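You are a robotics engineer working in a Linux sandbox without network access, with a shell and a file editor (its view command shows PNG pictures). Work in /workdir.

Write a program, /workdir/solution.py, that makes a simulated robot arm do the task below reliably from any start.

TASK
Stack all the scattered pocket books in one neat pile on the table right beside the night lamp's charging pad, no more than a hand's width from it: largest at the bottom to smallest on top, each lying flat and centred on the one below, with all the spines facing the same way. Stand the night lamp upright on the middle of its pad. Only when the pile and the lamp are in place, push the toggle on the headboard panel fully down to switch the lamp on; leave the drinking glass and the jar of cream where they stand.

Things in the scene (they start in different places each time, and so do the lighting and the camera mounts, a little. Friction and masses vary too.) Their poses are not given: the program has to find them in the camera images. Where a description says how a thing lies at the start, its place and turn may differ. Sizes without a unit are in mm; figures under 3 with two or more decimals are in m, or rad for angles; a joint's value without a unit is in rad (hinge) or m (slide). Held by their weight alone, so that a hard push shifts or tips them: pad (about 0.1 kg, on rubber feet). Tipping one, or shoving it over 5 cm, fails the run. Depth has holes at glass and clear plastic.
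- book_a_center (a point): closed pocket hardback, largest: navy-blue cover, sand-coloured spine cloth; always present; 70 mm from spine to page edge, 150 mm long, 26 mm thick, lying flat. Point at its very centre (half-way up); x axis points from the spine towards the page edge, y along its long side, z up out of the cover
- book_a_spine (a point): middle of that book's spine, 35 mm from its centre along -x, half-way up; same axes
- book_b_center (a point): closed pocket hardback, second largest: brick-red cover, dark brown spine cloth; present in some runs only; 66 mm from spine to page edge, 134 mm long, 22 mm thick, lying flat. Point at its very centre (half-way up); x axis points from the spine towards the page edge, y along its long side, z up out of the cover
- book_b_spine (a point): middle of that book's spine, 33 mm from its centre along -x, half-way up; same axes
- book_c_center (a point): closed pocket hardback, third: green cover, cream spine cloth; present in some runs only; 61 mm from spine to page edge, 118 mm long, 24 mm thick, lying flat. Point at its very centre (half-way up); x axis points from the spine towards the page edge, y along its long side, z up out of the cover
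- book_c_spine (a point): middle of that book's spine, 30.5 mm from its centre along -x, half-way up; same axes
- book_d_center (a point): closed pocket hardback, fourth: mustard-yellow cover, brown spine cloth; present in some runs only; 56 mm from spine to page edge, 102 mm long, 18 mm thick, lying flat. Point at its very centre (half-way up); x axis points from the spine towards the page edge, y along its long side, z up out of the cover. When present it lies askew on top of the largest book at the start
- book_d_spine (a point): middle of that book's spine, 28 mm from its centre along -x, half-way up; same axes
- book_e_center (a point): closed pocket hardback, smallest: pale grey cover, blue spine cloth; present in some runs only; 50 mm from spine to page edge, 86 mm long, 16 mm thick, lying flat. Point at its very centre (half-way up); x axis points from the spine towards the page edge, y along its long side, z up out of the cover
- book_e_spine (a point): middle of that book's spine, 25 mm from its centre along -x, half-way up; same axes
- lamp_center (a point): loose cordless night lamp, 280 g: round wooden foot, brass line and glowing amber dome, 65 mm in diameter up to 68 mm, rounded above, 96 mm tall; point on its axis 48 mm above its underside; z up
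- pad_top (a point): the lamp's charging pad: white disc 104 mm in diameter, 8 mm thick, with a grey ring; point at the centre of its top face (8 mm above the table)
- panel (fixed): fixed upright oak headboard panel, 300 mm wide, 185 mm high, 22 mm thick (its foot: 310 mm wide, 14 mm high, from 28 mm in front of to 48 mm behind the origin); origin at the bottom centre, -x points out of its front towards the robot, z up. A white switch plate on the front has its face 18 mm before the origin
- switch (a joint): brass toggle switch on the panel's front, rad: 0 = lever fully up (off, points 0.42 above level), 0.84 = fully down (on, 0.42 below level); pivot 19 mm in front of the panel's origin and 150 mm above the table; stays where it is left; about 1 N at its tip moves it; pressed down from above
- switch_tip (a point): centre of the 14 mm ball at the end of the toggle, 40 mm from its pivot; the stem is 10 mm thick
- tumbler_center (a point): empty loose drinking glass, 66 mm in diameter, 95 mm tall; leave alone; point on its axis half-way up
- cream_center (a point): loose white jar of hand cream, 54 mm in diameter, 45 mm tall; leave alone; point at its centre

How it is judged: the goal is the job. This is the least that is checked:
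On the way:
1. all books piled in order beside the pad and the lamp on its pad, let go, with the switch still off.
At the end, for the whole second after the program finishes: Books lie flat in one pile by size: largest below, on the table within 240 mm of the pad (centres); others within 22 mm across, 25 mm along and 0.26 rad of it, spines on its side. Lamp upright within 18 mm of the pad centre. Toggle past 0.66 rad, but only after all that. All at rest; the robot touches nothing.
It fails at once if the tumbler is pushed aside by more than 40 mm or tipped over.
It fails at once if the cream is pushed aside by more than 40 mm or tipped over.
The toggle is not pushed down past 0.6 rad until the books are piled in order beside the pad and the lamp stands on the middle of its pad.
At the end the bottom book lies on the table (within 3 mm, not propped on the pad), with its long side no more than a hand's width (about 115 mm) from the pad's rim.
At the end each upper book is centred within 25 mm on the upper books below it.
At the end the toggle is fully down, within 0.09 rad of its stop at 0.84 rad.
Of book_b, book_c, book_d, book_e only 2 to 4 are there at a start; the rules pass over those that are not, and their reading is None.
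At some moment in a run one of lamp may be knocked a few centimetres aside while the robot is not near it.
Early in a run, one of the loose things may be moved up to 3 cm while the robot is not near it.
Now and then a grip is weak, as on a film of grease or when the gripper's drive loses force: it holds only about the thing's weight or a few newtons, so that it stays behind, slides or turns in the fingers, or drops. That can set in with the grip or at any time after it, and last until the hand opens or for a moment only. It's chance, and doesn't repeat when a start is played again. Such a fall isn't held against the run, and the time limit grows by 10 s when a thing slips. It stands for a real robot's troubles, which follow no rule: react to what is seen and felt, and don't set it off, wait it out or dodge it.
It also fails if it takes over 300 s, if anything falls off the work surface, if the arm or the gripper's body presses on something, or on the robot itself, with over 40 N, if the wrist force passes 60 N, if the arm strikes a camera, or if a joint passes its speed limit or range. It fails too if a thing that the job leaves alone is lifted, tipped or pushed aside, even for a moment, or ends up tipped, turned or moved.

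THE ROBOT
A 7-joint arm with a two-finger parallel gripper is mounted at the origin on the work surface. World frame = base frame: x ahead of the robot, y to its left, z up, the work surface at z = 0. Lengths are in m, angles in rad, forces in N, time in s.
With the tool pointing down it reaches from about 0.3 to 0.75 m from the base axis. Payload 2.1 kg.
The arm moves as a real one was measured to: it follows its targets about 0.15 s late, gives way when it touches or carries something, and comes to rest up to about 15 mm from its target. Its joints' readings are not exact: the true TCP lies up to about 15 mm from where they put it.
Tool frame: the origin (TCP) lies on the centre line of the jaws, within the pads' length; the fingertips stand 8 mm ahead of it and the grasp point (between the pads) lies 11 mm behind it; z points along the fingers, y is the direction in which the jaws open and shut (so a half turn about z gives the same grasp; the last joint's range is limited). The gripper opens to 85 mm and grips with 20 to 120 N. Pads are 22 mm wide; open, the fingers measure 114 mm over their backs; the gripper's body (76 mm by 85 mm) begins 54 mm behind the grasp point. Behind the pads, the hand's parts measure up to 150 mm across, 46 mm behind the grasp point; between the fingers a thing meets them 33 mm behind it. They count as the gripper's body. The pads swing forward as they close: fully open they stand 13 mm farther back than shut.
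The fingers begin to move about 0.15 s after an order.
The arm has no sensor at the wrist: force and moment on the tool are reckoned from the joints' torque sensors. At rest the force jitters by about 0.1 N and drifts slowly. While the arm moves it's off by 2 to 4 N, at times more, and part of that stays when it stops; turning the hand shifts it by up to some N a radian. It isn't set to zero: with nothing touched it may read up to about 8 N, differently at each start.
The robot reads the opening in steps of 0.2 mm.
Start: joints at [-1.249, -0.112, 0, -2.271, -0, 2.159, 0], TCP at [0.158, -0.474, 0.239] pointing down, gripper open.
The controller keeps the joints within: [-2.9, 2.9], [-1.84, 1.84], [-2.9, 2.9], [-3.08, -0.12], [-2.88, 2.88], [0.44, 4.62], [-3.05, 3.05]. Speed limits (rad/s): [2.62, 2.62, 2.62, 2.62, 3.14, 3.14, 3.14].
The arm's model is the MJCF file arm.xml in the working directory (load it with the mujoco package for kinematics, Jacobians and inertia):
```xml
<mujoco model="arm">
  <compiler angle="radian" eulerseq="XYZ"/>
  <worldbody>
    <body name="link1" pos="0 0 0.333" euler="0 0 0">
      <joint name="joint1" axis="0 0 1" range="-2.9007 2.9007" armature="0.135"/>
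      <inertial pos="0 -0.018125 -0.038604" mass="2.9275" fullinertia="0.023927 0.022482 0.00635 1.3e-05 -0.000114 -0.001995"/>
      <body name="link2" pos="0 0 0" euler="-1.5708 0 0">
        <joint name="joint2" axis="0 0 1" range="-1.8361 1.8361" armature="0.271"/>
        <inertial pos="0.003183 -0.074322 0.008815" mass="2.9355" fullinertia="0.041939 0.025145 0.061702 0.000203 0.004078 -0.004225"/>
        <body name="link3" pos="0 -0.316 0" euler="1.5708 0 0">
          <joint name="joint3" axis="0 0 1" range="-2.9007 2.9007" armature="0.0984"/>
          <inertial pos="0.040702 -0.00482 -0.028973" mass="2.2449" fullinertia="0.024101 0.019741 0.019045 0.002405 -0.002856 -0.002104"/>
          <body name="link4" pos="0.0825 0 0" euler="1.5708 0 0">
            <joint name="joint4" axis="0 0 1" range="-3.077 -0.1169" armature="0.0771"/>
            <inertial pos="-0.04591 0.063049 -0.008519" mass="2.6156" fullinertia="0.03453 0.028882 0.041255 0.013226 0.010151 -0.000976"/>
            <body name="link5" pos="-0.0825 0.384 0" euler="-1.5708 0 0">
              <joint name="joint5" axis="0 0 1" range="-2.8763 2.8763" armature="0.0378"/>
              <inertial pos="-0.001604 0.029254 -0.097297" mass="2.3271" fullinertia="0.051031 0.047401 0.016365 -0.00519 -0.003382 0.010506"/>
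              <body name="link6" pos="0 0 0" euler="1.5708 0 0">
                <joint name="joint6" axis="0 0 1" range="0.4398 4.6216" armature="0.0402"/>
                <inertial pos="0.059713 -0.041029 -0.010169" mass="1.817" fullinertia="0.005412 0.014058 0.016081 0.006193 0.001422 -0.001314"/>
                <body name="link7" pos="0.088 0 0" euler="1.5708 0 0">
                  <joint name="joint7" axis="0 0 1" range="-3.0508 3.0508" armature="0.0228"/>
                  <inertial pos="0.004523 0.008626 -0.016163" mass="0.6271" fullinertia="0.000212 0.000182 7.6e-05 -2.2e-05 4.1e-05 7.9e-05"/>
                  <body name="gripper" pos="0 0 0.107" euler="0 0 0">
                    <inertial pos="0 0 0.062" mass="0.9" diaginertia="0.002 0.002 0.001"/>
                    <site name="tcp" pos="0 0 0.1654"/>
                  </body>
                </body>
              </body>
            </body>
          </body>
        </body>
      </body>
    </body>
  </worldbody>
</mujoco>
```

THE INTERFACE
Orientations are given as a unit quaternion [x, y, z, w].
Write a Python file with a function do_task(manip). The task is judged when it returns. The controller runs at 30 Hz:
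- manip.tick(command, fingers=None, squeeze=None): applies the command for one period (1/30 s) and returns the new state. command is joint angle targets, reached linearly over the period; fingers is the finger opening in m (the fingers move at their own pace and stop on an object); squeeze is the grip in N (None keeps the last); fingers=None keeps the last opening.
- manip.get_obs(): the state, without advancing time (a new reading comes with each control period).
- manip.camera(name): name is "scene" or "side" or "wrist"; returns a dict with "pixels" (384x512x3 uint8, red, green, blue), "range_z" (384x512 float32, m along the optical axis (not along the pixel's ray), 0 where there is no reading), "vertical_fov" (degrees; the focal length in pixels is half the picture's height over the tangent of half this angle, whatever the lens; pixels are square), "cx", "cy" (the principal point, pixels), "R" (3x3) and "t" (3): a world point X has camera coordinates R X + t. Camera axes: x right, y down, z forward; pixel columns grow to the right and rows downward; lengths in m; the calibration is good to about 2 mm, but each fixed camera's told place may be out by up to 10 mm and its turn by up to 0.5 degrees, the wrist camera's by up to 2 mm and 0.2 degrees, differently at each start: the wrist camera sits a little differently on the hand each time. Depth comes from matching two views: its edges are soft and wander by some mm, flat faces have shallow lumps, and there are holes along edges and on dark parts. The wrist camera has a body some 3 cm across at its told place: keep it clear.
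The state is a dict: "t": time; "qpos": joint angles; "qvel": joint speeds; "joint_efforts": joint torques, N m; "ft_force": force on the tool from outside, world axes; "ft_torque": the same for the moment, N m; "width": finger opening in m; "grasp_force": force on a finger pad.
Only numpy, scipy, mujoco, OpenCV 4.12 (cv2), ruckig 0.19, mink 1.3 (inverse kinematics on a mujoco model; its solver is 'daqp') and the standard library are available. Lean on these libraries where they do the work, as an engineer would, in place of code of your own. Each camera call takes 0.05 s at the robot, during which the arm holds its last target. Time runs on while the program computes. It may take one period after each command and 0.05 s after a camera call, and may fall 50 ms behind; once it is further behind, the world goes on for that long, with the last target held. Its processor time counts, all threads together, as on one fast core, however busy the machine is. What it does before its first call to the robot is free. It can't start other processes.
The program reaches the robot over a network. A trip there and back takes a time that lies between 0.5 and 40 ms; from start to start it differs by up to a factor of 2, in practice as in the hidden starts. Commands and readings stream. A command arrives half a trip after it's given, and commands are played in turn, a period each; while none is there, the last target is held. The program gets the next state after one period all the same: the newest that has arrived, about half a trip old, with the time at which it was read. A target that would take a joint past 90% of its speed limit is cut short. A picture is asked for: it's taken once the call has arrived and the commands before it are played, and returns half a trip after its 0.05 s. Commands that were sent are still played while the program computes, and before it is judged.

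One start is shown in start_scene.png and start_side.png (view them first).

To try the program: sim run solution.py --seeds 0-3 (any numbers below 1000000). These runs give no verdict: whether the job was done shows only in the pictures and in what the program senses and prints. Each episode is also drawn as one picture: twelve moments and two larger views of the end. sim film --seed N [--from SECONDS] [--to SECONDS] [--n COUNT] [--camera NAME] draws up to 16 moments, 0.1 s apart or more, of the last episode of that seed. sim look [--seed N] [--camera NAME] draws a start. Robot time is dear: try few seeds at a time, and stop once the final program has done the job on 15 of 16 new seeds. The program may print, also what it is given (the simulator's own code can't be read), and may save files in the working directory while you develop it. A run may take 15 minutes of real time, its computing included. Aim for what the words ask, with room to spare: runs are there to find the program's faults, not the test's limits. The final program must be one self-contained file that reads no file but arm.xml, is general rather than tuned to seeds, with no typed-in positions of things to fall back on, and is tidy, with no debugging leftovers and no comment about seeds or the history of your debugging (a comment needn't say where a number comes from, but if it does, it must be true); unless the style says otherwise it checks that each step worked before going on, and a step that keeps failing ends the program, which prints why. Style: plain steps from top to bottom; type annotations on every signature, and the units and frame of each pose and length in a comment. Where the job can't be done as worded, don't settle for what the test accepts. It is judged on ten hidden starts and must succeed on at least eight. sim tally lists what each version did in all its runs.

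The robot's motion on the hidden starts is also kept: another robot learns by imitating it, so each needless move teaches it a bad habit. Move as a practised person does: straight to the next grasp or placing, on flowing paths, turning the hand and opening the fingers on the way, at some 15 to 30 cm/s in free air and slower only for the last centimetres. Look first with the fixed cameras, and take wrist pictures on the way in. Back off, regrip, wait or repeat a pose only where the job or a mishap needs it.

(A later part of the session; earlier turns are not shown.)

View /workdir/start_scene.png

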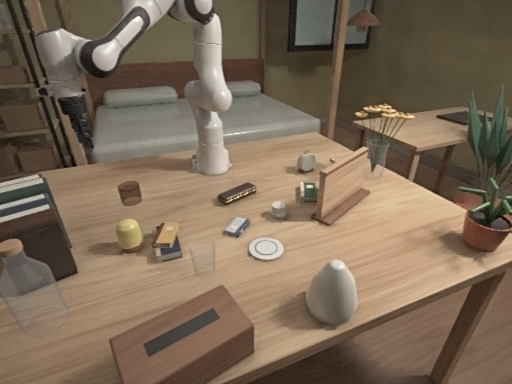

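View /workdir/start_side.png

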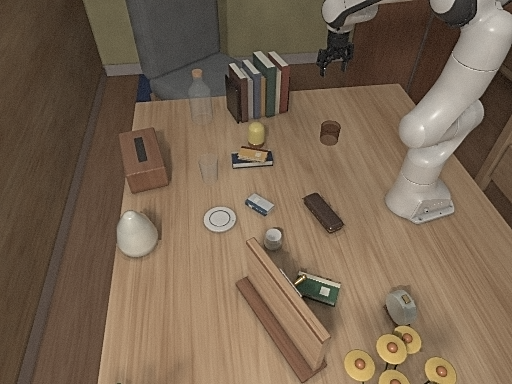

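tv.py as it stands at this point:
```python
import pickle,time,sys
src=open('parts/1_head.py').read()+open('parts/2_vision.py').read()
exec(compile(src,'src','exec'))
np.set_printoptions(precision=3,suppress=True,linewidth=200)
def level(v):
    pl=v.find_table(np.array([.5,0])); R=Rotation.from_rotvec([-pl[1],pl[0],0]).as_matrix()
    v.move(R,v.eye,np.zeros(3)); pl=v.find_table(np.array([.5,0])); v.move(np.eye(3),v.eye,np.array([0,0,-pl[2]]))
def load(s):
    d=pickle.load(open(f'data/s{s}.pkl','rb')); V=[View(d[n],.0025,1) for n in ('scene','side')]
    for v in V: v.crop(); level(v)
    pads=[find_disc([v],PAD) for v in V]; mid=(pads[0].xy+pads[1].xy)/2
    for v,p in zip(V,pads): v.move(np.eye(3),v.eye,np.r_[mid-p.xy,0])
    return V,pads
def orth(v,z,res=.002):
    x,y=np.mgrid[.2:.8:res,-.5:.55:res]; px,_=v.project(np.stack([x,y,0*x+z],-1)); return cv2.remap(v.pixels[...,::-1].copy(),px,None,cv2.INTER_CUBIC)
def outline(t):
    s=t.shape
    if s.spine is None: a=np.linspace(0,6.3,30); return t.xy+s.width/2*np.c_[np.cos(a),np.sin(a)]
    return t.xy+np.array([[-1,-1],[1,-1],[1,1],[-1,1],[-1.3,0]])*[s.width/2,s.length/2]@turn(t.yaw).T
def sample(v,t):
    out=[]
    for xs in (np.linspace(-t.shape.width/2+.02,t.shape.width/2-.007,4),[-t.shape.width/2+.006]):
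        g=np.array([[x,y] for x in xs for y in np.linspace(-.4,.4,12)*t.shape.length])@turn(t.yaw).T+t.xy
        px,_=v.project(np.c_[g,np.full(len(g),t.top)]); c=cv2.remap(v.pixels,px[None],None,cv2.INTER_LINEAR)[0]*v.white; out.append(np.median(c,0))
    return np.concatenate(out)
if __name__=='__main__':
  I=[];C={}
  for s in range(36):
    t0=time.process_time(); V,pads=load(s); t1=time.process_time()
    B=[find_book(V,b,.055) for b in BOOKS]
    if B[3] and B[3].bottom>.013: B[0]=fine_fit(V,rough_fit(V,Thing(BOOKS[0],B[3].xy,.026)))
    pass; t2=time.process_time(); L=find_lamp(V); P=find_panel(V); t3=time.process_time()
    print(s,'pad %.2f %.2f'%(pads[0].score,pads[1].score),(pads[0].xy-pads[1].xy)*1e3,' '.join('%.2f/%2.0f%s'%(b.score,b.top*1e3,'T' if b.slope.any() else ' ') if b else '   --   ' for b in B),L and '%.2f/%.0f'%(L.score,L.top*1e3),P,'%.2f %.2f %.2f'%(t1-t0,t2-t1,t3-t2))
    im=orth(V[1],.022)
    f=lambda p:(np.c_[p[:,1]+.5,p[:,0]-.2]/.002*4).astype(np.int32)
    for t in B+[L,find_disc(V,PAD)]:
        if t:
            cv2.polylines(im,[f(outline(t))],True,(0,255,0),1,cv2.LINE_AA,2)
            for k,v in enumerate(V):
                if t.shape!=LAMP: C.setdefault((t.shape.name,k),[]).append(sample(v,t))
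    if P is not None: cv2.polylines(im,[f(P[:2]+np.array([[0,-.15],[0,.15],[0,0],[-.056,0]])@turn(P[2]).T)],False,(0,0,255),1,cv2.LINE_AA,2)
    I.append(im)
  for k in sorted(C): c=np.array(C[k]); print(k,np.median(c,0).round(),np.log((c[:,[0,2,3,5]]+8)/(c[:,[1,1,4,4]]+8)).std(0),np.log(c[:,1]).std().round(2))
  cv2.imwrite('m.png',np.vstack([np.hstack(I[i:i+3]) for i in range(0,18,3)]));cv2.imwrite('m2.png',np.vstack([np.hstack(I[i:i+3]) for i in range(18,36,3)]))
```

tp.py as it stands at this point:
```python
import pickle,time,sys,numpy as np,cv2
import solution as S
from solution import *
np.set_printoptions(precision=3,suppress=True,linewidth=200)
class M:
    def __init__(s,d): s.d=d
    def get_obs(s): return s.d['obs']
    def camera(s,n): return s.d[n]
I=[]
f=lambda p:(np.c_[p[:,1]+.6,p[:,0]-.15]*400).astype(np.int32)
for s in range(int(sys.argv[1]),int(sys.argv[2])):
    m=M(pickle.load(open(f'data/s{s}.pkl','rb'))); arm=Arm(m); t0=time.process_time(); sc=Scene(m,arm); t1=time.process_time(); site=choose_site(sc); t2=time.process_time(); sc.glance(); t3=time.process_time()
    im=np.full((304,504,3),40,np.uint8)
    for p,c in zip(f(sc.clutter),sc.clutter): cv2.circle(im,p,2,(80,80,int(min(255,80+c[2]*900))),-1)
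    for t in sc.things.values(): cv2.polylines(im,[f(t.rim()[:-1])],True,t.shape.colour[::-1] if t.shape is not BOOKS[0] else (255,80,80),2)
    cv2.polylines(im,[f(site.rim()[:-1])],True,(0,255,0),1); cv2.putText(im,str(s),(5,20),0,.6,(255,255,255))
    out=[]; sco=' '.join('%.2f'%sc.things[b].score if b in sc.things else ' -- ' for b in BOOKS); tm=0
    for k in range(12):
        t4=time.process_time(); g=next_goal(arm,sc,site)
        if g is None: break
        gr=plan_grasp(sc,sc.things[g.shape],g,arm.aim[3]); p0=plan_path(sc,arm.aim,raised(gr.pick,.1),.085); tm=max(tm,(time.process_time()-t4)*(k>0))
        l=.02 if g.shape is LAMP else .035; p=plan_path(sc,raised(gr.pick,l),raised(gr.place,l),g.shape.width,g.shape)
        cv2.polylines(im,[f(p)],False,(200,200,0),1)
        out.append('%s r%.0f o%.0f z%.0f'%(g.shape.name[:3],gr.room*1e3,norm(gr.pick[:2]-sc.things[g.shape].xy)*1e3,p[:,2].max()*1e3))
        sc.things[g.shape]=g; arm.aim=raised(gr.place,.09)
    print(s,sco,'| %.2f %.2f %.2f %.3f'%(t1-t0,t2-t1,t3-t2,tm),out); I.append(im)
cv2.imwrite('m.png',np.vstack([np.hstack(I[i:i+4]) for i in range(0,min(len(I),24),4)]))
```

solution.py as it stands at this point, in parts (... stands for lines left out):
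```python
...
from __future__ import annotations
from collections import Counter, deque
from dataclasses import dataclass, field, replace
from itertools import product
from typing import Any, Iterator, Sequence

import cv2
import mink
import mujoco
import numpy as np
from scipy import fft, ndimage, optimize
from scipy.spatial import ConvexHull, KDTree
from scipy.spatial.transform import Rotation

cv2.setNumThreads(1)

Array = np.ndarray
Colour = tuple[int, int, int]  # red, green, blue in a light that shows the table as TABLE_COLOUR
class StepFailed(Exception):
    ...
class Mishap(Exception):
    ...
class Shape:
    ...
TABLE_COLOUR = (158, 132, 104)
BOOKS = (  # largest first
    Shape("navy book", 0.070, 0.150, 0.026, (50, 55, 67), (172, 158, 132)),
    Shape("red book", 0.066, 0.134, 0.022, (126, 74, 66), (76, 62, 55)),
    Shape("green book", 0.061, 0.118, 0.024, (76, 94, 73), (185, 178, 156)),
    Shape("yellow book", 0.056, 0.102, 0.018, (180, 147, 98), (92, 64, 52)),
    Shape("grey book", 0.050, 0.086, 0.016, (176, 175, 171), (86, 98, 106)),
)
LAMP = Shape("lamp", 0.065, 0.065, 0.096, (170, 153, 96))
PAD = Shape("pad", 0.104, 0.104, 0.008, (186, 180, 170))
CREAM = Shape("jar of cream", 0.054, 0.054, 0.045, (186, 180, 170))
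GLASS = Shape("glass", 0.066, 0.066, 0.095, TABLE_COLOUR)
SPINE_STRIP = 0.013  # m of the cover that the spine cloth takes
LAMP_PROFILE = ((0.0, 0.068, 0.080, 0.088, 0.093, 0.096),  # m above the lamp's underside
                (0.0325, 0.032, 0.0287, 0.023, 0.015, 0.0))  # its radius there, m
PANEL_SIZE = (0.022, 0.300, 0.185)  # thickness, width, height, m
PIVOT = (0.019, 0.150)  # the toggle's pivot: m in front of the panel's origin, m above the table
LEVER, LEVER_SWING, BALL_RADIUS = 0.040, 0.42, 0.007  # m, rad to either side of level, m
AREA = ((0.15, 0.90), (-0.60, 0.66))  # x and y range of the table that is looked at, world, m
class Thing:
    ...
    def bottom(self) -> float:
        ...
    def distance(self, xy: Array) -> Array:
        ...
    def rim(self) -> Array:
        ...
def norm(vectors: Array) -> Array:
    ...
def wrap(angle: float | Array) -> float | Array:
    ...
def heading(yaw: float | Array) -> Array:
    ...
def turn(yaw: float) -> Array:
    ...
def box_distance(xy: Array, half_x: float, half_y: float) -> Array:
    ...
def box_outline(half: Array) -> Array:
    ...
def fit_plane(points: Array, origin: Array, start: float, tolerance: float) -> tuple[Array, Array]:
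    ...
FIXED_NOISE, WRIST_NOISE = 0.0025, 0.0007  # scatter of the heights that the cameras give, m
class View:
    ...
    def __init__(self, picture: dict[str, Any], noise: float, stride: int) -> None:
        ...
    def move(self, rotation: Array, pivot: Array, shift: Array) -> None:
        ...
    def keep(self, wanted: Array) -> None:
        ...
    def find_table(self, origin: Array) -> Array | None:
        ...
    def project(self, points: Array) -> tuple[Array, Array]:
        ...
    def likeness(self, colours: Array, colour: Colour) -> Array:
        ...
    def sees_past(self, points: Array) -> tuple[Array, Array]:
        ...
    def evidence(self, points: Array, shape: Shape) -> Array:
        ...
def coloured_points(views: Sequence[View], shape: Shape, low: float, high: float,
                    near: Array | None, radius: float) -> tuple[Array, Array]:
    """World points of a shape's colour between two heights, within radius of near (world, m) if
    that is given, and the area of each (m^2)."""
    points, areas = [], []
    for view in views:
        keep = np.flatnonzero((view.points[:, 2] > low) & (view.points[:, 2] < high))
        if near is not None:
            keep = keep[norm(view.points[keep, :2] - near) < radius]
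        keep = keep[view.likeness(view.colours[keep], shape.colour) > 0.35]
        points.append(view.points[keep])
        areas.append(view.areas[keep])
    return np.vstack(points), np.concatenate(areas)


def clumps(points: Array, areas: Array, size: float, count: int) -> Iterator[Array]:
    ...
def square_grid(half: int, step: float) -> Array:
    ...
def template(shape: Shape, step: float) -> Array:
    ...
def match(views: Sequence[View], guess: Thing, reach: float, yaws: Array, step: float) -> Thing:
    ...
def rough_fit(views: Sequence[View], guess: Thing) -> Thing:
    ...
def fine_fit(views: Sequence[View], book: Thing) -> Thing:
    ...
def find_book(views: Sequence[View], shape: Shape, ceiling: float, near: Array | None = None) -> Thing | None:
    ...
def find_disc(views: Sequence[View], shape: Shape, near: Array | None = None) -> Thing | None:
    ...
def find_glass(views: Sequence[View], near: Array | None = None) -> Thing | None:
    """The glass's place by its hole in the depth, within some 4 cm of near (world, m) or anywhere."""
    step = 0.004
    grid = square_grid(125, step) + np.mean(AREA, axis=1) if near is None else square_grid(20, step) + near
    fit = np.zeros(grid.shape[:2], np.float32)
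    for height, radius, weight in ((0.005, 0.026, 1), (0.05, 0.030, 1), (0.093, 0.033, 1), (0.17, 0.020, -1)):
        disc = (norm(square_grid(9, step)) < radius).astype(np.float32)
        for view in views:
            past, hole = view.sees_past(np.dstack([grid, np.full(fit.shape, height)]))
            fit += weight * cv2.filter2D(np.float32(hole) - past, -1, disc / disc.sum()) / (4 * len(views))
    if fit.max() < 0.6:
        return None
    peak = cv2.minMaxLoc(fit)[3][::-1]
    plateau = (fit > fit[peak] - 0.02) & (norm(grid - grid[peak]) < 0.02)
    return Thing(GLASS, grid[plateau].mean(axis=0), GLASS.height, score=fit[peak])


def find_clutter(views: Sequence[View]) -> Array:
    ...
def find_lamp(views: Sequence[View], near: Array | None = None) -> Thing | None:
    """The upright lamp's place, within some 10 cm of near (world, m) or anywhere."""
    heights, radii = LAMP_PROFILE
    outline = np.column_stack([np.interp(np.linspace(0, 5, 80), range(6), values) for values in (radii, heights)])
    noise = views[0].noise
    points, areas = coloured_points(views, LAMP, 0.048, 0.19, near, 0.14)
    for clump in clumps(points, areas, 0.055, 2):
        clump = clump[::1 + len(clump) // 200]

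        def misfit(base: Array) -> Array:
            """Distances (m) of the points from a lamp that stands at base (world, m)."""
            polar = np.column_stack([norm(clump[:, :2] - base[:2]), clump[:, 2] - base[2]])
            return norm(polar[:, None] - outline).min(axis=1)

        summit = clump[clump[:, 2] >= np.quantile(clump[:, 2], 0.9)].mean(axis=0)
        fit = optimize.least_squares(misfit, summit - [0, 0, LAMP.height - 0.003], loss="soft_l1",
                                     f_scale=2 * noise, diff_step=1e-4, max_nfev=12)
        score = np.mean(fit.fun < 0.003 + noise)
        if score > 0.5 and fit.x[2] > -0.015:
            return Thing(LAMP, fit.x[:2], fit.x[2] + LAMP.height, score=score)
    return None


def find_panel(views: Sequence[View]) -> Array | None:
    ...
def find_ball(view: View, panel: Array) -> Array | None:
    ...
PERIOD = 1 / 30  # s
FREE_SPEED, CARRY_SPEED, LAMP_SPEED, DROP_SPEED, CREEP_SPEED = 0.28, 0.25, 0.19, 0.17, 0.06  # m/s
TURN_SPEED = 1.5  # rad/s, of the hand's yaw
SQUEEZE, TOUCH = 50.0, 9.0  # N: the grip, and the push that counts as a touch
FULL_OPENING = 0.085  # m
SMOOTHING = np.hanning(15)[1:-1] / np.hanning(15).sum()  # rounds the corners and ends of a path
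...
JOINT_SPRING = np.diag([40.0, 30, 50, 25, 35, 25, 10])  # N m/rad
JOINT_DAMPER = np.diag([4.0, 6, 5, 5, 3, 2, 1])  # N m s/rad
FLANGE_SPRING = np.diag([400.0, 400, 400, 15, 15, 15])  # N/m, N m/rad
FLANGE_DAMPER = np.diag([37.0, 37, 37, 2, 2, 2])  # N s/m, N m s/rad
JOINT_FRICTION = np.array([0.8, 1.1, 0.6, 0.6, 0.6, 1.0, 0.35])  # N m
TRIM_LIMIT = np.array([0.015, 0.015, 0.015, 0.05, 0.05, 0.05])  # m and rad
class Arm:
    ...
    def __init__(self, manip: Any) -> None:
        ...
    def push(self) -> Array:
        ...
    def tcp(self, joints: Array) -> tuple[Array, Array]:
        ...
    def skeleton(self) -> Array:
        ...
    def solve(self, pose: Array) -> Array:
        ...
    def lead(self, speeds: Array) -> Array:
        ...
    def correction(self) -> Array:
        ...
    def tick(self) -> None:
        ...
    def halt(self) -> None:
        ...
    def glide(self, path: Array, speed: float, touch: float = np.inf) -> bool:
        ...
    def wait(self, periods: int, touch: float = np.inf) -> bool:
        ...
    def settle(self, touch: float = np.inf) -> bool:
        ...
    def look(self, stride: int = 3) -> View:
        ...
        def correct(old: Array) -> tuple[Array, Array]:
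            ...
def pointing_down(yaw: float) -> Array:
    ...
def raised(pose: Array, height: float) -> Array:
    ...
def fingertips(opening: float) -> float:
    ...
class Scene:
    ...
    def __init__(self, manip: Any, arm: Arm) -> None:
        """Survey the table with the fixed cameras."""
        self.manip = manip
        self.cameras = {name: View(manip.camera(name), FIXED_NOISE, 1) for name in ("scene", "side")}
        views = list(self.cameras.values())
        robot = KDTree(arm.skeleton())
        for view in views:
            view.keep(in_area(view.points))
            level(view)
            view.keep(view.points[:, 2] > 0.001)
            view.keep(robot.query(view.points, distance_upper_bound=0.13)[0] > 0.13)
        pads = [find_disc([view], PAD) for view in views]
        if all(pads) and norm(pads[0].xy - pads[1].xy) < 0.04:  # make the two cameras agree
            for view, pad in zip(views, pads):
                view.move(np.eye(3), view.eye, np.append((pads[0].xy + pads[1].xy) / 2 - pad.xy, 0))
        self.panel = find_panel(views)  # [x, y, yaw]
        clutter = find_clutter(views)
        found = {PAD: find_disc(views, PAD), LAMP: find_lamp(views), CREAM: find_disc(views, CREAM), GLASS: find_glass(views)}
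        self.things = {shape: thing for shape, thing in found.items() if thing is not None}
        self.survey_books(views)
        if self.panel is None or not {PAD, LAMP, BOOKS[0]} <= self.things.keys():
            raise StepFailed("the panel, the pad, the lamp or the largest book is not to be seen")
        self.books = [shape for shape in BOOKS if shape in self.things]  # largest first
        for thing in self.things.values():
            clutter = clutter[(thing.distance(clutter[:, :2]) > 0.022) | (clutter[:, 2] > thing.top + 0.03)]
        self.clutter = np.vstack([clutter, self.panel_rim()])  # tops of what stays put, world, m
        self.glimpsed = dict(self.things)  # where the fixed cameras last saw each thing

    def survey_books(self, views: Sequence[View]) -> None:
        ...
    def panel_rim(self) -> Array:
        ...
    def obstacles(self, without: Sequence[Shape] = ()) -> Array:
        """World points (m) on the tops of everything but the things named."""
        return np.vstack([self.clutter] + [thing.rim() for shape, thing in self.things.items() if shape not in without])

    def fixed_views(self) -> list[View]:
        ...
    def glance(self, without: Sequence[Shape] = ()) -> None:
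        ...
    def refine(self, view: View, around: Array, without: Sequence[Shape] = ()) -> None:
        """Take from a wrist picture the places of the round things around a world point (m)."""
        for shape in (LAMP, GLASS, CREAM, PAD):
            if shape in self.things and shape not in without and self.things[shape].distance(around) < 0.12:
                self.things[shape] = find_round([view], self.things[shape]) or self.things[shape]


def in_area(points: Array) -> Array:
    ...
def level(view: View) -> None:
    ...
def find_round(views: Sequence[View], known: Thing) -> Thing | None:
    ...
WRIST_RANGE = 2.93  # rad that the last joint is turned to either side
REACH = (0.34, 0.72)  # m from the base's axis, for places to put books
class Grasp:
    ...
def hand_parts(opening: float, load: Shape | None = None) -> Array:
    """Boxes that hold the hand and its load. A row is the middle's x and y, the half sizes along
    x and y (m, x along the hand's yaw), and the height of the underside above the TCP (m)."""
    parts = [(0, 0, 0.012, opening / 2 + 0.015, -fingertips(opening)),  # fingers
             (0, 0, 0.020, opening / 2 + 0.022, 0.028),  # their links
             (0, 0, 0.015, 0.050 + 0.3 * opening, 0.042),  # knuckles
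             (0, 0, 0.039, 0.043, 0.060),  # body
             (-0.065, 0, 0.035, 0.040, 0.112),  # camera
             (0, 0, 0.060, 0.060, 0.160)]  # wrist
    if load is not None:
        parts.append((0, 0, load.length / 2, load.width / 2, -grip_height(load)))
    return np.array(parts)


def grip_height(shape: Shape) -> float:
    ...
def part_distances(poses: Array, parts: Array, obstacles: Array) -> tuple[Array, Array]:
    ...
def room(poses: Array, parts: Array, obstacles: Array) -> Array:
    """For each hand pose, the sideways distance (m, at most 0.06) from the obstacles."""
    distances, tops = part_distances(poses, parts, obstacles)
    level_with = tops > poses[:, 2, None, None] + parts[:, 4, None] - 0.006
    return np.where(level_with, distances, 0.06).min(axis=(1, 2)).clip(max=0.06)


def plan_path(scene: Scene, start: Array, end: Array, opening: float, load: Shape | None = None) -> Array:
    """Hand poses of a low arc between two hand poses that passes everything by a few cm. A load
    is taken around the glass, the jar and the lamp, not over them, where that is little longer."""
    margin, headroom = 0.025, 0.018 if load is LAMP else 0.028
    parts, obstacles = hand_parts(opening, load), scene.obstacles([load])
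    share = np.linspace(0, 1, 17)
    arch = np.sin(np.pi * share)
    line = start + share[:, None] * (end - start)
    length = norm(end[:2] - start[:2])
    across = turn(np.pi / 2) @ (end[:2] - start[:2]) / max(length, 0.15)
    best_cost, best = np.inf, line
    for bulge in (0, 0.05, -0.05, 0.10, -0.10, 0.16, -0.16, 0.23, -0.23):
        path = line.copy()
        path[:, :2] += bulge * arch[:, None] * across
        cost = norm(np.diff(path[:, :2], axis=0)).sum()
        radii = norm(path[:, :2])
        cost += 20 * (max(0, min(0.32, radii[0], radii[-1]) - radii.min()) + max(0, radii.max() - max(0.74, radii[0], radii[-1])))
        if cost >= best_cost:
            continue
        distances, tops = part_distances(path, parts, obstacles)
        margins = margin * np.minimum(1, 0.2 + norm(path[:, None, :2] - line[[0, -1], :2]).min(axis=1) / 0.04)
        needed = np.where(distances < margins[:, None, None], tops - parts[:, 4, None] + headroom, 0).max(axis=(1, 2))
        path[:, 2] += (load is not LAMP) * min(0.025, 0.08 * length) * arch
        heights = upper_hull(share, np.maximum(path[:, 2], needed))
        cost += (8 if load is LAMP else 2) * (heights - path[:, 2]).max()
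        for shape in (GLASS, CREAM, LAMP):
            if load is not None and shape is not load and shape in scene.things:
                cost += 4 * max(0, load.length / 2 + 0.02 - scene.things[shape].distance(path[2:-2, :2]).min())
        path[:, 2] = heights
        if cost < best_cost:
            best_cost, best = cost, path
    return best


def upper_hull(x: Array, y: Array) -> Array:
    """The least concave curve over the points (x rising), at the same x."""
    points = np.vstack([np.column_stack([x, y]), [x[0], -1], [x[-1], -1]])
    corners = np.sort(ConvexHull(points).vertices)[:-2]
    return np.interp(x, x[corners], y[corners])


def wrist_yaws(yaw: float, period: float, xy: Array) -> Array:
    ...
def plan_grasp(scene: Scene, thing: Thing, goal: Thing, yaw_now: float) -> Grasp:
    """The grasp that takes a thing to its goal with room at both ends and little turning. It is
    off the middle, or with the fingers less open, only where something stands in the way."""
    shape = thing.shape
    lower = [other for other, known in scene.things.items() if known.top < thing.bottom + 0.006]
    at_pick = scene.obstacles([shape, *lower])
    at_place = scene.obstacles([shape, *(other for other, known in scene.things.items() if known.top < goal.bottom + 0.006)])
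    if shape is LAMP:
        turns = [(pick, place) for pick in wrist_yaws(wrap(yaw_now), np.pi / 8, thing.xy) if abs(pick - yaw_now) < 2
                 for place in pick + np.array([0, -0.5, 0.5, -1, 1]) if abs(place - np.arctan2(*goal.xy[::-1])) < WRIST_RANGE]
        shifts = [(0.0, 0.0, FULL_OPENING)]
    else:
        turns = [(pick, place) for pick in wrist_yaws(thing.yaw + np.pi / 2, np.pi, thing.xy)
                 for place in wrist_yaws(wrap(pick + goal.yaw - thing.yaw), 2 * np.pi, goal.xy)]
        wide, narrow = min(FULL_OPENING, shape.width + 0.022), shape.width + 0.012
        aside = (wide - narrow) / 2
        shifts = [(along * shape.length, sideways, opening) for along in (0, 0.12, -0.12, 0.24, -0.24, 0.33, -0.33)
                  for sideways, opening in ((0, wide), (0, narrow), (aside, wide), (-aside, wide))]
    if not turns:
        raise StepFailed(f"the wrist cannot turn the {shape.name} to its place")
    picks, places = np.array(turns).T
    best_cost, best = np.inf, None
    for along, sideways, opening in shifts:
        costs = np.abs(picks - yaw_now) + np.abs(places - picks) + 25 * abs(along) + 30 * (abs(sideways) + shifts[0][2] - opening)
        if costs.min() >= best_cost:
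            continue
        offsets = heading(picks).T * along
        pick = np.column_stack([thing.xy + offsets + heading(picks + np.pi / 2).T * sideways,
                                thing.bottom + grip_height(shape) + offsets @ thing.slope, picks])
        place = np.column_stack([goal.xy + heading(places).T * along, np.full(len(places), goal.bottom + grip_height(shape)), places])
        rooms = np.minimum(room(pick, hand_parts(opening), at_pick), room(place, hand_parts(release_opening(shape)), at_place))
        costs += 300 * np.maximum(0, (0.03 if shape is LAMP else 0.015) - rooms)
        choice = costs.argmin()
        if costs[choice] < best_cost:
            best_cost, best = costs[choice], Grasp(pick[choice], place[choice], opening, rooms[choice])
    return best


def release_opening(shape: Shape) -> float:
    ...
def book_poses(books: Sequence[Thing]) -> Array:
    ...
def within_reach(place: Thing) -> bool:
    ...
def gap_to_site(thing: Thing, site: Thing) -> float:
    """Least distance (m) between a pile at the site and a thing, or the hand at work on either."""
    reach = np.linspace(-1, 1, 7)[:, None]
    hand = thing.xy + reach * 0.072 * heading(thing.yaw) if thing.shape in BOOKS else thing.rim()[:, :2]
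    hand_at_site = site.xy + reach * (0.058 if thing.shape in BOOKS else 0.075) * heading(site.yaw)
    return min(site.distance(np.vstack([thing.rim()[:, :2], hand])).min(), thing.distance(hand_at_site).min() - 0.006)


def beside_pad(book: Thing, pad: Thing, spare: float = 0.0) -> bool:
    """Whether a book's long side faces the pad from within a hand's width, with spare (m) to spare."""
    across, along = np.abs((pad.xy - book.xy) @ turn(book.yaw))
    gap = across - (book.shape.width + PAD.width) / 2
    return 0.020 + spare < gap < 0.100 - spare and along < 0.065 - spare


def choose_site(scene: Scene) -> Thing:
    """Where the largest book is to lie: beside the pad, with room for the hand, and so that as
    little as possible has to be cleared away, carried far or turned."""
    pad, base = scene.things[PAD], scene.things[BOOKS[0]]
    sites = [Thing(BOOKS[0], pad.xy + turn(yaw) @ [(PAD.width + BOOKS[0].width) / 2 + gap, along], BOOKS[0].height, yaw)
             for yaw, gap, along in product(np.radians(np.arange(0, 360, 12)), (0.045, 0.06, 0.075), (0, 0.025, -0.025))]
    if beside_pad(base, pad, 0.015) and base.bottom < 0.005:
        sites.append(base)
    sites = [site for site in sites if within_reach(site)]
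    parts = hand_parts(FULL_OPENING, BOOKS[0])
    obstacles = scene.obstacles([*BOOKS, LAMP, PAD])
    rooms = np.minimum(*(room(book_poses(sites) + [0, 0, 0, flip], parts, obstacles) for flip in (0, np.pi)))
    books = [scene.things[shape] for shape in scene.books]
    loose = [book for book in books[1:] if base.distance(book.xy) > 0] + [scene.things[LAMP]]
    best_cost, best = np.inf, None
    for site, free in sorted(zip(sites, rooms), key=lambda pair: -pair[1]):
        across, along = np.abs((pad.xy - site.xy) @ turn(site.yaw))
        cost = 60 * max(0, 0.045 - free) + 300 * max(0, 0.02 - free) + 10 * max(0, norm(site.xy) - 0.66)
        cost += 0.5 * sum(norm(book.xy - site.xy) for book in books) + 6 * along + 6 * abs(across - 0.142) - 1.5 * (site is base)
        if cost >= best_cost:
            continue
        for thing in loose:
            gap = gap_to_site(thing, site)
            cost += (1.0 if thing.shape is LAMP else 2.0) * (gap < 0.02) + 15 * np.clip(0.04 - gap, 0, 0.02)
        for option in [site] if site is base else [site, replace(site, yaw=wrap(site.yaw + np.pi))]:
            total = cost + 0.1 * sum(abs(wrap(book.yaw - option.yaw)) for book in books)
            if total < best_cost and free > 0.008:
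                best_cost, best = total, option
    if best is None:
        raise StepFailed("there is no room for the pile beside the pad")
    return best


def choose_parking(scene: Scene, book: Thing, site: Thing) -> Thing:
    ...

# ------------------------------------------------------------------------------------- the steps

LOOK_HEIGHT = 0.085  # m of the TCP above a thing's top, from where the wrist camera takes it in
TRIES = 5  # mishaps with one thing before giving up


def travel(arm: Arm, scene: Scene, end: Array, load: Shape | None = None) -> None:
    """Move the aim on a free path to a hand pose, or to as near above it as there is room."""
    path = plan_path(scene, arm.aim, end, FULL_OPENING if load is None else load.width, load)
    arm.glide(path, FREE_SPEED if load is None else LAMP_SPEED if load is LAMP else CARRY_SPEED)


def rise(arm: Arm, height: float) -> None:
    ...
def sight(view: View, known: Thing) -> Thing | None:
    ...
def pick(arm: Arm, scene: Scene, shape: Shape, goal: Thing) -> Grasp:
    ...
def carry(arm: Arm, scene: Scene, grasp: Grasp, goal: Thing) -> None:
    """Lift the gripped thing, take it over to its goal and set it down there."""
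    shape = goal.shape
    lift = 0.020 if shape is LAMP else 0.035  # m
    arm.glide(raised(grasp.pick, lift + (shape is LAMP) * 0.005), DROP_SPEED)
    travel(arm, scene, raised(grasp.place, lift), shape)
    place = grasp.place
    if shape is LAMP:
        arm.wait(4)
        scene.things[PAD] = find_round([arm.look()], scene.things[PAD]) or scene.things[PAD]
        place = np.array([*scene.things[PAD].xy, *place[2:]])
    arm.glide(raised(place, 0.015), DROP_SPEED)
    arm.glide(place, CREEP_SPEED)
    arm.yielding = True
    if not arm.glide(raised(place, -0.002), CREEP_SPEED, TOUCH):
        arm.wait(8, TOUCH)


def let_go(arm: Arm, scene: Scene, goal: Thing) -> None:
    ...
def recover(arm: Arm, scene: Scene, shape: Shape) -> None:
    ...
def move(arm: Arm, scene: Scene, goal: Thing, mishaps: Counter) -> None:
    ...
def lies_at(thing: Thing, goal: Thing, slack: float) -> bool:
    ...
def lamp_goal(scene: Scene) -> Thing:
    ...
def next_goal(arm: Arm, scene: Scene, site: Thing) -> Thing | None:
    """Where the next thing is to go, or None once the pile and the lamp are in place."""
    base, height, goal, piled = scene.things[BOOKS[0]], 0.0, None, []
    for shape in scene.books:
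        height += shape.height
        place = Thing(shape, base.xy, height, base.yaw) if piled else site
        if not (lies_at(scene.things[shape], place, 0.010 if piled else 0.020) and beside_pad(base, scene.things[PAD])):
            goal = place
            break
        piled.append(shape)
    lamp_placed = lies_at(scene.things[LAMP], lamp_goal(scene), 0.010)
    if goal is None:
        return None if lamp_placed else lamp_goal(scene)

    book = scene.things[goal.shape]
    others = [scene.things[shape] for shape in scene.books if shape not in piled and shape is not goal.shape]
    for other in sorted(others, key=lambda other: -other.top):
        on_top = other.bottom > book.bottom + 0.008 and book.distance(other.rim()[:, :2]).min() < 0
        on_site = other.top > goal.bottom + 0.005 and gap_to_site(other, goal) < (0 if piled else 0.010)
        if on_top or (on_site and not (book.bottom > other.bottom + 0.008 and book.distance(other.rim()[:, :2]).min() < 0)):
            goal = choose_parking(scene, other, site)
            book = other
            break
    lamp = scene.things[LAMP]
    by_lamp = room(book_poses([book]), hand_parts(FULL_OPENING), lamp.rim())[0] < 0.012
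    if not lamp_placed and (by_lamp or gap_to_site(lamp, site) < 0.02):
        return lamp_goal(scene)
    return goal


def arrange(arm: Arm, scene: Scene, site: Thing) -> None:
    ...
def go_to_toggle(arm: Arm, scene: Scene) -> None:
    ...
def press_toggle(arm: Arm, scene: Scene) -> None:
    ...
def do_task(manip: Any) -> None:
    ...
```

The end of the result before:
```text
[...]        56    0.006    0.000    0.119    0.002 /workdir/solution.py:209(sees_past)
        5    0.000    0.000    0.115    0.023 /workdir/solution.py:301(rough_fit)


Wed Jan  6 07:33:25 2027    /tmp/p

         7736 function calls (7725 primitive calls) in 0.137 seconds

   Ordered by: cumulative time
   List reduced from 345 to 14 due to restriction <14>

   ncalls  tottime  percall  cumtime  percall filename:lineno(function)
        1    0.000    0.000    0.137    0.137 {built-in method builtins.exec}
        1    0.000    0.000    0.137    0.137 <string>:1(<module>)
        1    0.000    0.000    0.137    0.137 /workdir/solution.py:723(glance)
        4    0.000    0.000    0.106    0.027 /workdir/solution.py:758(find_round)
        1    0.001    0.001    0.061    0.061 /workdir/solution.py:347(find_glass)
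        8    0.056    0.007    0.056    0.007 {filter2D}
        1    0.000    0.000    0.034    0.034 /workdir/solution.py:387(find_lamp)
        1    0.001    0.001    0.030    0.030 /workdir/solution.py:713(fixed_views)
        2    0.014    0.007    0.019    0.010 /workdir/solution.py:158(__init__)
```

```bash
cd /workdir; export OPENBLAS_NUM_THREADS=1; cat > ed.py <<'E'
def ed(p,*pairs):
    p='parts/'+p; s=open(p).read()
    for a,b in zip(pairs[::2],pairs[1::2]):
        assert s.count(a)==1,(s.count(a),a)
        s=s.replace(a,b)
    open(p,'w').write(s)
E
python - <<'E'
from ed import ed
ed('1_head.py',"ndimage, optimize","ndimage, optimize, signal")
ed('2_vision.py','''        for view in views:
            past, hole = view.sees_past(np.dstack([grid, np.full(fit.shape, height)]))
            fit += weight * cv2.filter2D(np.float32(hole) - past, -1, disc / disc.sum()) / (4 * len(views))
''','''        answers = [view.sees_past(np.dstack([grid, np.full(fit.shape, height)])) for view in views]
        holes = np.mean([np.float32(hole) - past for past, hole in answers], axis=0)
        fit += weight / 4 * signal.fftconvolve(holes, disc / disc.sum(), "same")
''',
'''outline = np.column_stack([np.interp(np.linspace(0, 5, 80), range(6), values) for values in (radii, heights)])''',
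'''outline = KDTree(np.column_stack([np.interp(np.linspace(0, 5, 300), range(6), values) for values in (radii, heights)]))''',
"return norm(polar[:, None] - outline).min(axis=1)","return outline.query(polar)[0]",
"diff_step=1e-4, max_nfev=12","xtol=2e-4, max_nfev=10")
ed('4_world.py',"thing.top + 0.03)]\n","""thing.top + 0.08)]
        clutter = clutter[box_distance((clutter[:, :2] - self.panel[:2]) @ turn(self.panel[2]) + [0.015, 0], 0.07, 0.17) > 0]
""",
'''        """Take from a wrist picture the places of the round things around a world point (m)."""
''','''        """Take from a wrist picture the places of the round things around a world point (m), and
        forget clutter in places that it shows to be empty."""
        self.clutter = self.clutter[~view.sees_past(self.clutter[None] - [0, 0, 0.012])[0][0]]
''',
"self.clutter = np.vstack([clutter, self.panel_rim()])  # tops of what stays put, world, m","self.clutter = clutter  # tops of the other things on the table, world, m\n        self.panel_points = self.panel_rim()",
"np.vstack([self.clutter] + [thing.rim() for shape, thing in self.things.items() if shape not in without])",
"np.vstack([self.clutter, self.panel_points,\n                          *(thing.rim() for shape, thing in self.things.items() if shape not in without)])",
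"0.3 * opening, 0.042)","0.3 * opening, 0.047)",
"(0, 0.12, -0.12, 0.24, -0.24, 0.33, -0.33)","(0, 0.1, -0.1, 0.2, -0.2, 0.3, -0.3)",
"25 * abs(along)","40 * abs(along)",
"else 0.015) - rooms","else 0.013) - rooms",
)
s=open('parts/4_world.py').read()
a=s.index("def plan_path("); b=s.index("def upper_hull(")
s=s[:a]+'''def plan_path(obstacles: Array, start: Array, end: Array, opening: float, load: Shape | None = None,
              fragile: Sequence[Thing] = ()) -> Array:
    """Hand poses of a low arc between two hand poses that passes the obstacles by a few cm. Where
    that is little longer, a load goes around fragile things and not over them."""
    headroom, climb_cost = (0.018, 10) if load is LAMP else (0.028, 2)  # m; m of detour per m of climb
    parts = hand_parts(opening, load)
    share = np.linspace(0, 1, 17)
    line = start + share[:, None] * (end - start)
    length = norm(end[:2] - start[:2])
    across = turn(np.pi / 2) @ (end[:2] - start[:2]) / max(length, 0.15)
    arch = (load is not LAMP) * min(0.025, 0.08 * length) * np.sin(np.pi * share)
    best_cost, best = np.inf, line
    for bulge, skew in product((0, 0.05, -0.05, 0.10, -0.10, 0.15, -0.15, 0.21, -0.21), (0, 0.35, -0.35)):
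        if skew and not (bulge and load is LAMP):
            continue
        path = line.copy()
        path[:, :2] += bulge * (np.sin(np.pi * share) + skew * np.sin(2 * np.pi * share))[:, None] * across
        radii = norm(path[:, :2])
        out_of_reach = max(0, min(0.32, *radii[[0, -1]]) - radii.min()) + max(0, radii.max() - max(0.76, *radii[[0, -1]]))
        cost = norm(np.diff(path[:, :2], axis=0)).sum() + 50 * out_of_reach
        for thing in fragile:
            cost += 3 * max(0, load.length / 2 + 0.01 - thing.distance(path[2:-2, :2]).min())
        if cost >= best_cost:
            continue
        distances, tops = part_distances(path, parts, obstacles)
        margins = np.minimum(0.025, 0.004 + 0.4 * norm(path[:, None, :2] - line[[0, -1], :2]).min(axis=1))
        needed = np.where(distances < margins[:, None, None], tops - parts[:, 4, None] + headroom, 0).max(axis=(1, 2))
        path[:, 2] = upper_hull(share, np.maximum(line[:, 2] + arch, needed))
        cost += climb_cost * (path[:, 2] - line[:, 2] - arch).max()
        if cost < best_cost:
            best_cost, best = cost, path
    return best


def lamp_route(scene: Scene) -> Array:
    """World points (m) on the way that the lamp would take to the pad if no books lay about."""
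    start, end = scene.things[LAMP].xy, scene.things[PAD].xy
    pose = [grip_height(LAMP) + 0.025, np.arctan2(*(end - start)[::-1])]
    path = plan_path(scene.obstacles([*BOOKS, LAMP, PAD]), np.append(start, pose), np.append(end, pose), LAMP.width, LAMP)
    return path[:, :2]


'''+s[b:]
open('parts/4_world.py','w').write(s)
ed('4_world.py','''    loose = [book for book in books[1:] if base.distance(book.xy) > 0] + [scene.things[LAMP]]
''','''    loose = [book for book in books[1:] if base.distance(book.xy) > 0]
''','''        for thing in loose:
            gap = gap_to_site(thing, site)
            cost += (1.0 if thing.shape is LAMP else 2.0) * (gap < 0.02) + 15''','''        cost += 0.4 * blocks_lamp(scene, site)
        for book in loose:
            gap = gap_to_site(book, site)
            cost += 2.0 * (gap < 0.02) + 15''',
'''def beside_pad(''','''def blocks_lamp(scene: Scene, site: Thing) -> bool:
    """Whether a pile at the site would make the lamp go over it, and not low along the table."""
    return site.distance(scene.lamp_route).min() < 0.072


def beside_pad(''',
'''        self.glimpsed = dict''','''        self.lamp_route = lamp_route(self)
        self.glimpsed = dict''')
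ed('5_task.py','''    path = plan_path(scene, arm.aim, end, FULL_OPENING if load is None else load.width, load)
    arm.glide(path, FREE_SPEED if load is None else LAMP_SPEED if load is LAMP else CARRY_SPEED)
''','''    arm.glide(plan_path(scene.obstacles(), arm.aim, end, FULL_OPENING), FREE_SPEED)
''',"end: Array, load: Shape | None = None) -> None","end: Array) -> None",
'''    arm.glide(raised(grasp.pick, lift + (shape is LAMP) * 0.005), DROP_SPEED)
    travel(arm, scene, raised(grasp.place, lift), shape)
''','''    fragile = [scene.things[other] for other in (GLASS, CREAM, LAMP) if other in scene.things and other is not shape]
    path = plan_path(scene.obstacles([shape]), raised(grasp.pick, lift), raised(grasp.place, lift), shape.width, shape, fragile)
    arm.glide(path[0], DROP_SPEED)
    arm.glide(path, LAMP_SPEED if shape is LAMP else CARRY_SPEED)
''',"lift = 0.020 if","lift = 0.022 if",
"(by_lamp or gap_to_site(lamp, site) < 0.02)","(by_lamp or blocks_lamp(scene, site))")
s=open('tp.py').read()
s=s.replace("plan_path(sc,arm.aim","plan_path(sc.obstacles(),arm.aim").replace("plan_path(sc,raised(gr.pick,l),raised(gr.place,l),g.shape.width,g.shape)","plan_path(sc.obstacles([g.shape]),raised(gr.pick,l),raised(gr.place,l),g.shape.width,g.shape,[sc.things[o] for o in (GLASS,CREAM,LAMP) if o is not g.shape])").replace("l=.02 if","l=.022 if").replace("zip(f(sc.clutter),sc.clutter)","zip(f(np.vstack([sc.clutter,sc.panel_points])),np.vstack([sc.clutter,sc.panel_points]))")
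open('tp.py','w').write(s)
E
cat parts/*.py > solution.py; python tp.py 0 36
cat > dbg_tail.py <<'E'

# ---- debug wrapper
import pickle as _pk, time as _tm, os as _os
_do=do_task
class _M:
    def __init__(s,m): s.m=m; s.log=[]; s.pics=[]; s.arm=None; s.ev=[]
    def get_obs(s): return s.m.get_obs()
    def tick(s,c,f=None,q=None):
        o=s.m.tick(c,f,q); a=s.arm
        s.log.append(dict(o,cmd=np.array(c),aim=a.aim.copy(),ask=a.asked[0].copy(),err=a.error.copy(),push=a.push.copy(),trim=a.trim.copy(),fing=f,off=a.offsets_in_use.copy())); return o
    def camera(s,n):
        c=s.m.camera(n); s.pics.append((n,s.m.get_obs()['t'],c,s.m.get_obs()['qpos'],s.arm.offsets.copy())); return c
_m=None
def _say(*a): _m.ev.append('%5.1f '%_m.get_obs()['t']+' '.join(map(str,a)))
def _t(t): return 'None' if t is None else '%s (%.0f,%.0f) z%.1f y%.1f s%.2f%s'%(t.shape.name[:6],*(t.xy*1e3),t.top*1e3,np.degrees(t.yaw),t.score,' TILT%.2f'%norm(t.slope) if t.slope.any() else '')
_A=Arm.__init__
def _ai(s,m): _A(s,m); m.arm=s
Arm.__init__=_ai
def _wrap(name,fmt):
    f=globals()[name]
    def g(*a,**k):
        try: r=f(*a,**k)
        except Mishap as e: _say(name,'MISHAP',e); raise
        x=fmt(a,r)
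        if x: _say(name,x)
        return r
    globals()[name]=g
_wrap('sight',lambda a,r:_t(r)+(' d(%.0f,%.0f,%.1f) %.1fdeg'%(*((r.xy-a[1].xy)*1e3),(r.top-a[1].top)*1e3,np.degrees(wrap(r.yaw-a[1].yaw))) if r else ''))
_wrap('next_goal',lambda a,r:'--> '+_t(r))
_wrap('pick',lambda a,r:'w%.1f F%.0f room%.0f off%.0f err%s'%(a[0].state['width']*1e3,a[0].state['grasp_force'],r.room*1e3,norm(r.pick[:2]-a[1].things[a[2]].xy)*1e3,(a[0].error*1e3).round().astype(int)))
_wrap('carry',lambda a,r:'push%s err%s'%(a[0].push.round(1),(a[0].error*1e3).round().astype(int)))
_wrap('find_ball',lambda a,r:str(r if r is None else (r*1e3).round(1))+' exp '+str(((a[1][:2]-.0555*heading(a[1][2]))*1e3).round()))
_G=Scene.glance
def _g(s,*a):
    b=dict(s.things); _G(s,*a); _m.scene=s
    for k in b:
        if b[k] is not s.things[k]: _say('GLANCE moved',_t(b[k]),'->',_t(s.things[k]))
Scene.glance=_g
def do_task(manip):
    global _m
    _m=_M(manip)
    try: _do(_m)
    finally:
        print('\n'.join(_m.ev)); print('offsets',(_m.arm.offsets*1e3).round(), 't',manip.get_obs()['t'])
        if hasattr(_m,'scene'): print('FINAL',[_t(t) for t in _m.scene.things.values()])
        for n in ('scene','side'): _m.camera(n)
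        key='%d'%(abs(_m.pics[0][2]['t'][0])*1e7%1e6); print('key',key)
        _pk.dump((_m.log,_m.pics),open(f'data/run_{key}.pkl','wb'))
E
cat > go.sh <<'E'
cd /workdir; cat parts/*.py > solution.py; cat solution.py dbg_tail.py > dbg.py; sim run dbg.py --seeds $1 | tee -a runs.log
E
bash go.sh 0
```

```text
0 0.31 0.58 0.62 0.60 0.56 | 1.45 0.19 0.08 0.015 ['yel r49 o0 z81', 'nav r23 o0 z58', 'red r60 o0 z80', 'gre r33 o0 z97', 'yel r47 o0 z115', 'gre r57 o0 z134', 'lam r32 o0 z85']
1 0.33  --  0.64 0.60 0.67 | 1.29 0.08 0.07 0.012 ['yel r49 o0 z69', 'nav r36 o0 z64', 'gre r50 o0 z83', 'yel r42 o0 z93', 'gre r44 o0 z113', 'lam r32 o0 z85']
2 0.36  --  0.55 0.56 0.58 | 0.92 0.08 0.05 0.067 ['yel r55 o0 z68', 'nav r14 o1 z51', 'gre r47 o0 z82', 'yel r60 o0 z93', 'gre r-1 o5 z113', 'lam r38 o0 z85']
3 0.33 0.58  --  0.62 0.51 | 1.01 0.09 0.07 0.027 ['yel r21 o0 z69', 'nav r22 o30 z50', 'red r60 o0 z72', 'yel r60 o0 z93', 'gre r54 o0 z111', 'lam r60 o0 z85']
4 0.26 0.64  --  0.54  --  | 1.00 0.06 0.07 0.015 ['yel r37 o0 z69', 'lam r29 o0 z99', 'nav r22 o0 z66', 'red r40 o0 z71', 'yel r43 o0 z96']
5 0.34 0.58 0.65 0.51 0.66 | 1.05 0.17 0.08 0.025 ['yel r43 o0 z131', 'nav r23 o0 z79', 'red r38 o0 z80', 'gre r14 o12 z95', 'yel r43 o0 z115', 'gre r18 o0 z134', 'lam r32 o0 z85']
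6 0.24 0.46  --  0.57 0.47 | 0.98 0.11 0.06 0.056 ['lam r24 o0 z99', 'yel r45 o0 z70', 'nav r38 o0 z50', 'red r39 o0 z80', 'yel r42 o0 z92', 'gre r6 o5 z110']
7 0.34  --  0.66 0.65 0.56 | 0.99 0.09 0.06 0.012 ['yel r18 o0 z75', 'nav r13 o0 z79', 'gre r56 o0 z75', 'yel r42 o0 z93', 'gre r37 o0 z113', 'lam r42 o0 z85']
8 0.22 0.47 0.66 0.49 0.56 | 1.00 0.13 0.06 0.025 ['yel r55 o0 z67', 'nav r15 o0 z66', 'red r43 o0 z80', 'gre r26 o0 z101', 'yel r60 o0 z115', 'gre r60 o0 z134', 'lam r47 o0 z85']
9 0.31 0.54 0.64 0.54 0.53 | 0.94 0.12 0.07 0.015 ['yel r21 o0 z71', 'nav r15 o0 z129', 'red r60 o0 z73', 'gre r47 o0 z97', 'yel r60 o0 z115', 'gre r43 o0 z134', 'lam r32 o0 z85']
10 0.21 0.50 0.61 0.55 0.44 | 1.11 0.11 0.09 0.019 ['yel r44 o0 z72', 'nav r46 o0 z66', 'red r60 o0 z74', 'gre r51 o0 z96', 'yel r60 o0 z115', 'gre r35 o0 z134', 'lam r32 o0 z85']
11 0.32 0.55 0.70 0.62 0.52 | 1.09 0.21 0.08 0.012 ['yel r12 o10 z74', 'nav r22 o0 z53', 'red r14 o0 z81', 'gre r24 o0 z94', 'yel r40 o0 z115', 'gre r60 o0 z134', 'lam r-10 o0 z114']
12 0.33 0.60 0.74 0.58 0.60 | 1.02 0.18 0.07 0.054 ['yel r42 o0 z68', 'nav r19 o0 z66', 'red r60 o0 z79', 'gre r6 o5 z91', 'yel r60 o0 z115', 'gre r52 o0 z134', 'lam r43 o0 z85']
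13 0.35 0.52 0.69 0.66 0.58 | 0.95 0.17 0.07 0.013 ['yel r43 o0 z70', 'nav r24 o0 z55', 'red r20 o0 z80', 'gre r54 o0 z97', 'yel r42 o0 z115', 'gre r44 o0 z134', 'lam r47 o0 z85']
14 0.27 0.63  --  0.55  --  | 0.94 0.12 0.08 0.075 ['yel r15 o5 z71', 'nav r2 o45 z56', 'lam r60 o0 z95', 'red r40 o0 z77', 'yel r43 o0 z91']
15 0.34  --  0.64 0.61 0.61 | 1.26 0.08 0.08 0.014 ['yel r55 o0 z67', 'nav r18 o0 z52', 'gre r23 o0 z82', 'yel r60 o0 z93', 'gre r25 o0 z112', 'lam r52 o0 z168']
16 0.52 0.55 0.69  --   --  | 1.13 0.12 0.07 0.010 ['nav r23 o0 z66', 'red r60 o0 z80', 'gre r25 o0 z91', 'lam r29 o0 z85']
17 0.28 0.63  --  0.59 0.57 | 1.14 0.16 0.07 0.018 ['lam r60 o0 z117', 'yel r60 o0 z71', 'nav r38 o0 z45', 'red r25 o0 z80', 'yel r42 o0 z91', 'gre r47 o0 z110']
18 0.25 0.64 0.47 0.58 0.54 | 0.82 0.18 0.06 0.020 ['yel r43 o0 z80', 'nav r24 o0 z76', 'red r52 o0 z79', 'gre r23 o12 z97', 'yel r42 o0 z115', 'gre r60 o0 z134', 'lam r32 o0 z85']
19 0.36 0.56 0.67 0.58 0.56 | 1.06 0.18 0.07 0.021 ['lam r60 o0 z115', 'yel r41 o0 z69', 'nav r38 o0 z42', 'red r34 o0 z81', 'gre r14 o0 z91', 'yel r56 o0 z115', 'gre r60 o0 z134']
20 0.31 0.63 0.65 0.57 0.67 | 1.00 0.16 0.06 0.058 ['yel r46 o0 z70', 'nav r38 o0 z60', 'red r46 o0 z80', 'gre r43 o0 z97', 'yel r45 o0 z115', 'gre r9 o26 z134', 'lam r44 o0 z85']
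21 0.31 0.49 0.71 0.57 0.61 | 1.21 0.05 0.05 0.024 ['yel r49 o0 z67', 'nav r14 o2 z65', 'red r31 o0 z70', 'gre r60 o0 z91', 'yel r60 o0 z115', 'gre r13 o10 z134', 'lam r32 o0 z85']
22 0.22 0.47 0.59 0.59 0.48 | 0.79 0.08 0.08 0.016 ['yel r41 o0 z70', 'nav r38 o0 z60', 'red r43 o0 z71', 'gre r51 o0 z97', 'yel r60 o0 z115', 'gre r27 o0 z134', 'lam r47 o0 z85']
23 0.55  --  0.66  --  0.49 | 0.94 0.16 0.06 0.011 ['nav r38 o0 z65', 'gre r60 o0 z73', 'gre r34 o0 z95', 'lam r32 o0 z85']
24 0.61 0.55  --   --  0.54 | 1.05 0.13 0.06 0.010 ['nav r14 o1 z45', 'red r60 o0 z73', 'gre r50 o0 z95', 'lam r31 o0 z85']
25 0.27 0.52 0.64 0.62 0.49 | 1.05 0.14 0.07 0.021 ['yel r38 o0 z81', 'nav r31 o0 z51', 'red r60 o0 z74', 'gre r60 o0 z97', 'yel r37 o0 z115', 'gre r15 o5 z134', 'lam r47 o0 z85']
26 0.25 0.53 0.61 0.55 0.54 | 0.99 0.11 0.07 0.037 ['lam r60 o0 z95', 'yel r60 o0 z68', 'red r15 o4 z60', 'gre r57 o0 z51', 'nav r13 o0 z66', 'red r39 o0 z80', 'gre r41 o0 z92', 'yel r56 o0 z115', 'gre r60 o0 z134']
27 0.36 0.67 0.70 0.49  --  | 0.95 0.09 0.06 0.016 ['lam r51 o0 z97', 'yel r60 o0 z69', 'nav r38 o0 z66', 'red r39 o0 z80', 'gre r41 o0 z91', 'yel r56 o0 z115']
28 0.27 0.63 0.65 0.59 0.58 | 1.11 0.11 0.07 0.025 ['lam r43 o0 z113', 'yel r60 o0 z68', 'gre r31 o0 z63', 'red r51 o0 z46', 'nav r38 o0 z66', 'red r39 o0 z70', 'gre r41 o0 z95', 'yel r56 o0 z115', 'gre r51 o0 z134']
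29 0.30 0.59 0.69 0.67 0.53 | 0.94 0.10 0.07 0.050 ['yel r54 o0 z71', 'nav r37 o0 z49', 'red r52 o0 z80', 'gre r15 o36 z92', 'yel r52 o0 z115', 'gre r56 o0 z134', 'lam r60 o0 z85']
30 0.32 0.52  --  0.62  --  | 1.06 0.06 0.06 0.016 ['lam r60 o0 z95', 'yel r35 o0 z71', 'nav r13 o0 z46', 'red r40 o0 z76', 'yel r40 o0 z92']
31 0.25 0.59 0.59 0.54 0.47 | 0.86 0.11 0.06 0.012 ['yel r12 o5 z72', 'nav r19 o0 z79', 'red r50 o0 z71', 'gre r43 o0 z92', 'yel r60 o0 z115', 'gre r21 o0 z134', 'lam r32 o0 z85']
32 0.29 0.65  --  0.62 0.53 | 0.86 0.05 0.06 0.015 ['lam r42 o0 z116', 'yel r60 o0 z72', 'nav r38 o0 z48', 'red r40 o0 z81', 'yel r43 o0 z91', 'gre r54 o0 z110']
33 0.24 0.61 0.57 0.65 0.58 | 0.73 0.10 0.04 0.013 ['yel r43 o0 z77', 'nav r38 o0 z50', 'red r60 o0 z80', 'gre r60 o0 z94', 'yel r43 o0 z115', 'gre r60 o0 z134', 'lam r47 o0 z85']
34 0.46 0.52  --   --  0.42 | 1.05 0.11 0.06 0.047 ['nav r38 o0 z58', 'red r11 o40 z79', 'gre r36 o0 z98', 'lam r59 o0 z85']
35 0.41 0.60 0.71 0.53 0.60 | 0.84 0.08 0.07 0.018 ['yel r60 o0 z69', 'nav r38 o0 z44', 'red r58 o0 z72', 'gre r15 o5 z97', 'yel r60 o0 z115', 'gre r60 o0 z134', 'lam r47 o0 z168']
seed 0: ran (8.05 s, 0.39 s of it while the program computed)
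  peaks (forces smoothed over 0.04 s; joint_speed as a share of its limit): {'wrist_N': 12.11, 'joint_speed': 0.25}
  printed:
    yellow book: the hand ran into something
    giving up: the hand ran into something with the yellow book
      0.6 next_goal --> yellow (415,281) z18.0 y99.0 s0.00
      2.8 sight yellow (536,-65) z44.0 y78.0 s0.87 d(-4,4,1.6) -0.0deg
      4.1 pick w54.6 F53 room49 off0 err[-2  2  0  6  4 -3]
      6.5 carry MISHAP the hand ran into something
    offsets [  0.  10.   1.  -7.  11. -11.  -0.] t 6.4667
    FINAL ['pad (647,19) z8.0 y0.0 s0.41', 'lamp (505,-298) z93.2 y0.0 s0.93', 'jar of (543,270) z45.0 y0.0 s0.60', 'glass (654,-173) z95.0 y0.0 s0.98', 'yellow (536,-65) z44.0 y78.0 s0.87', 'navy b (554,-85) z26.0 y60.0 s0.31', 'red bo (386,-213) z22.0 y-114.0 s0.58', 'green  (346,406) z24.0 y105.0 s0.62', 'grey b (422,145) z16.0 y69.0 s0.56']
    key 823309
seed 0 drawn, picture: /workdir/pics/film_38_0.png
1 run
```

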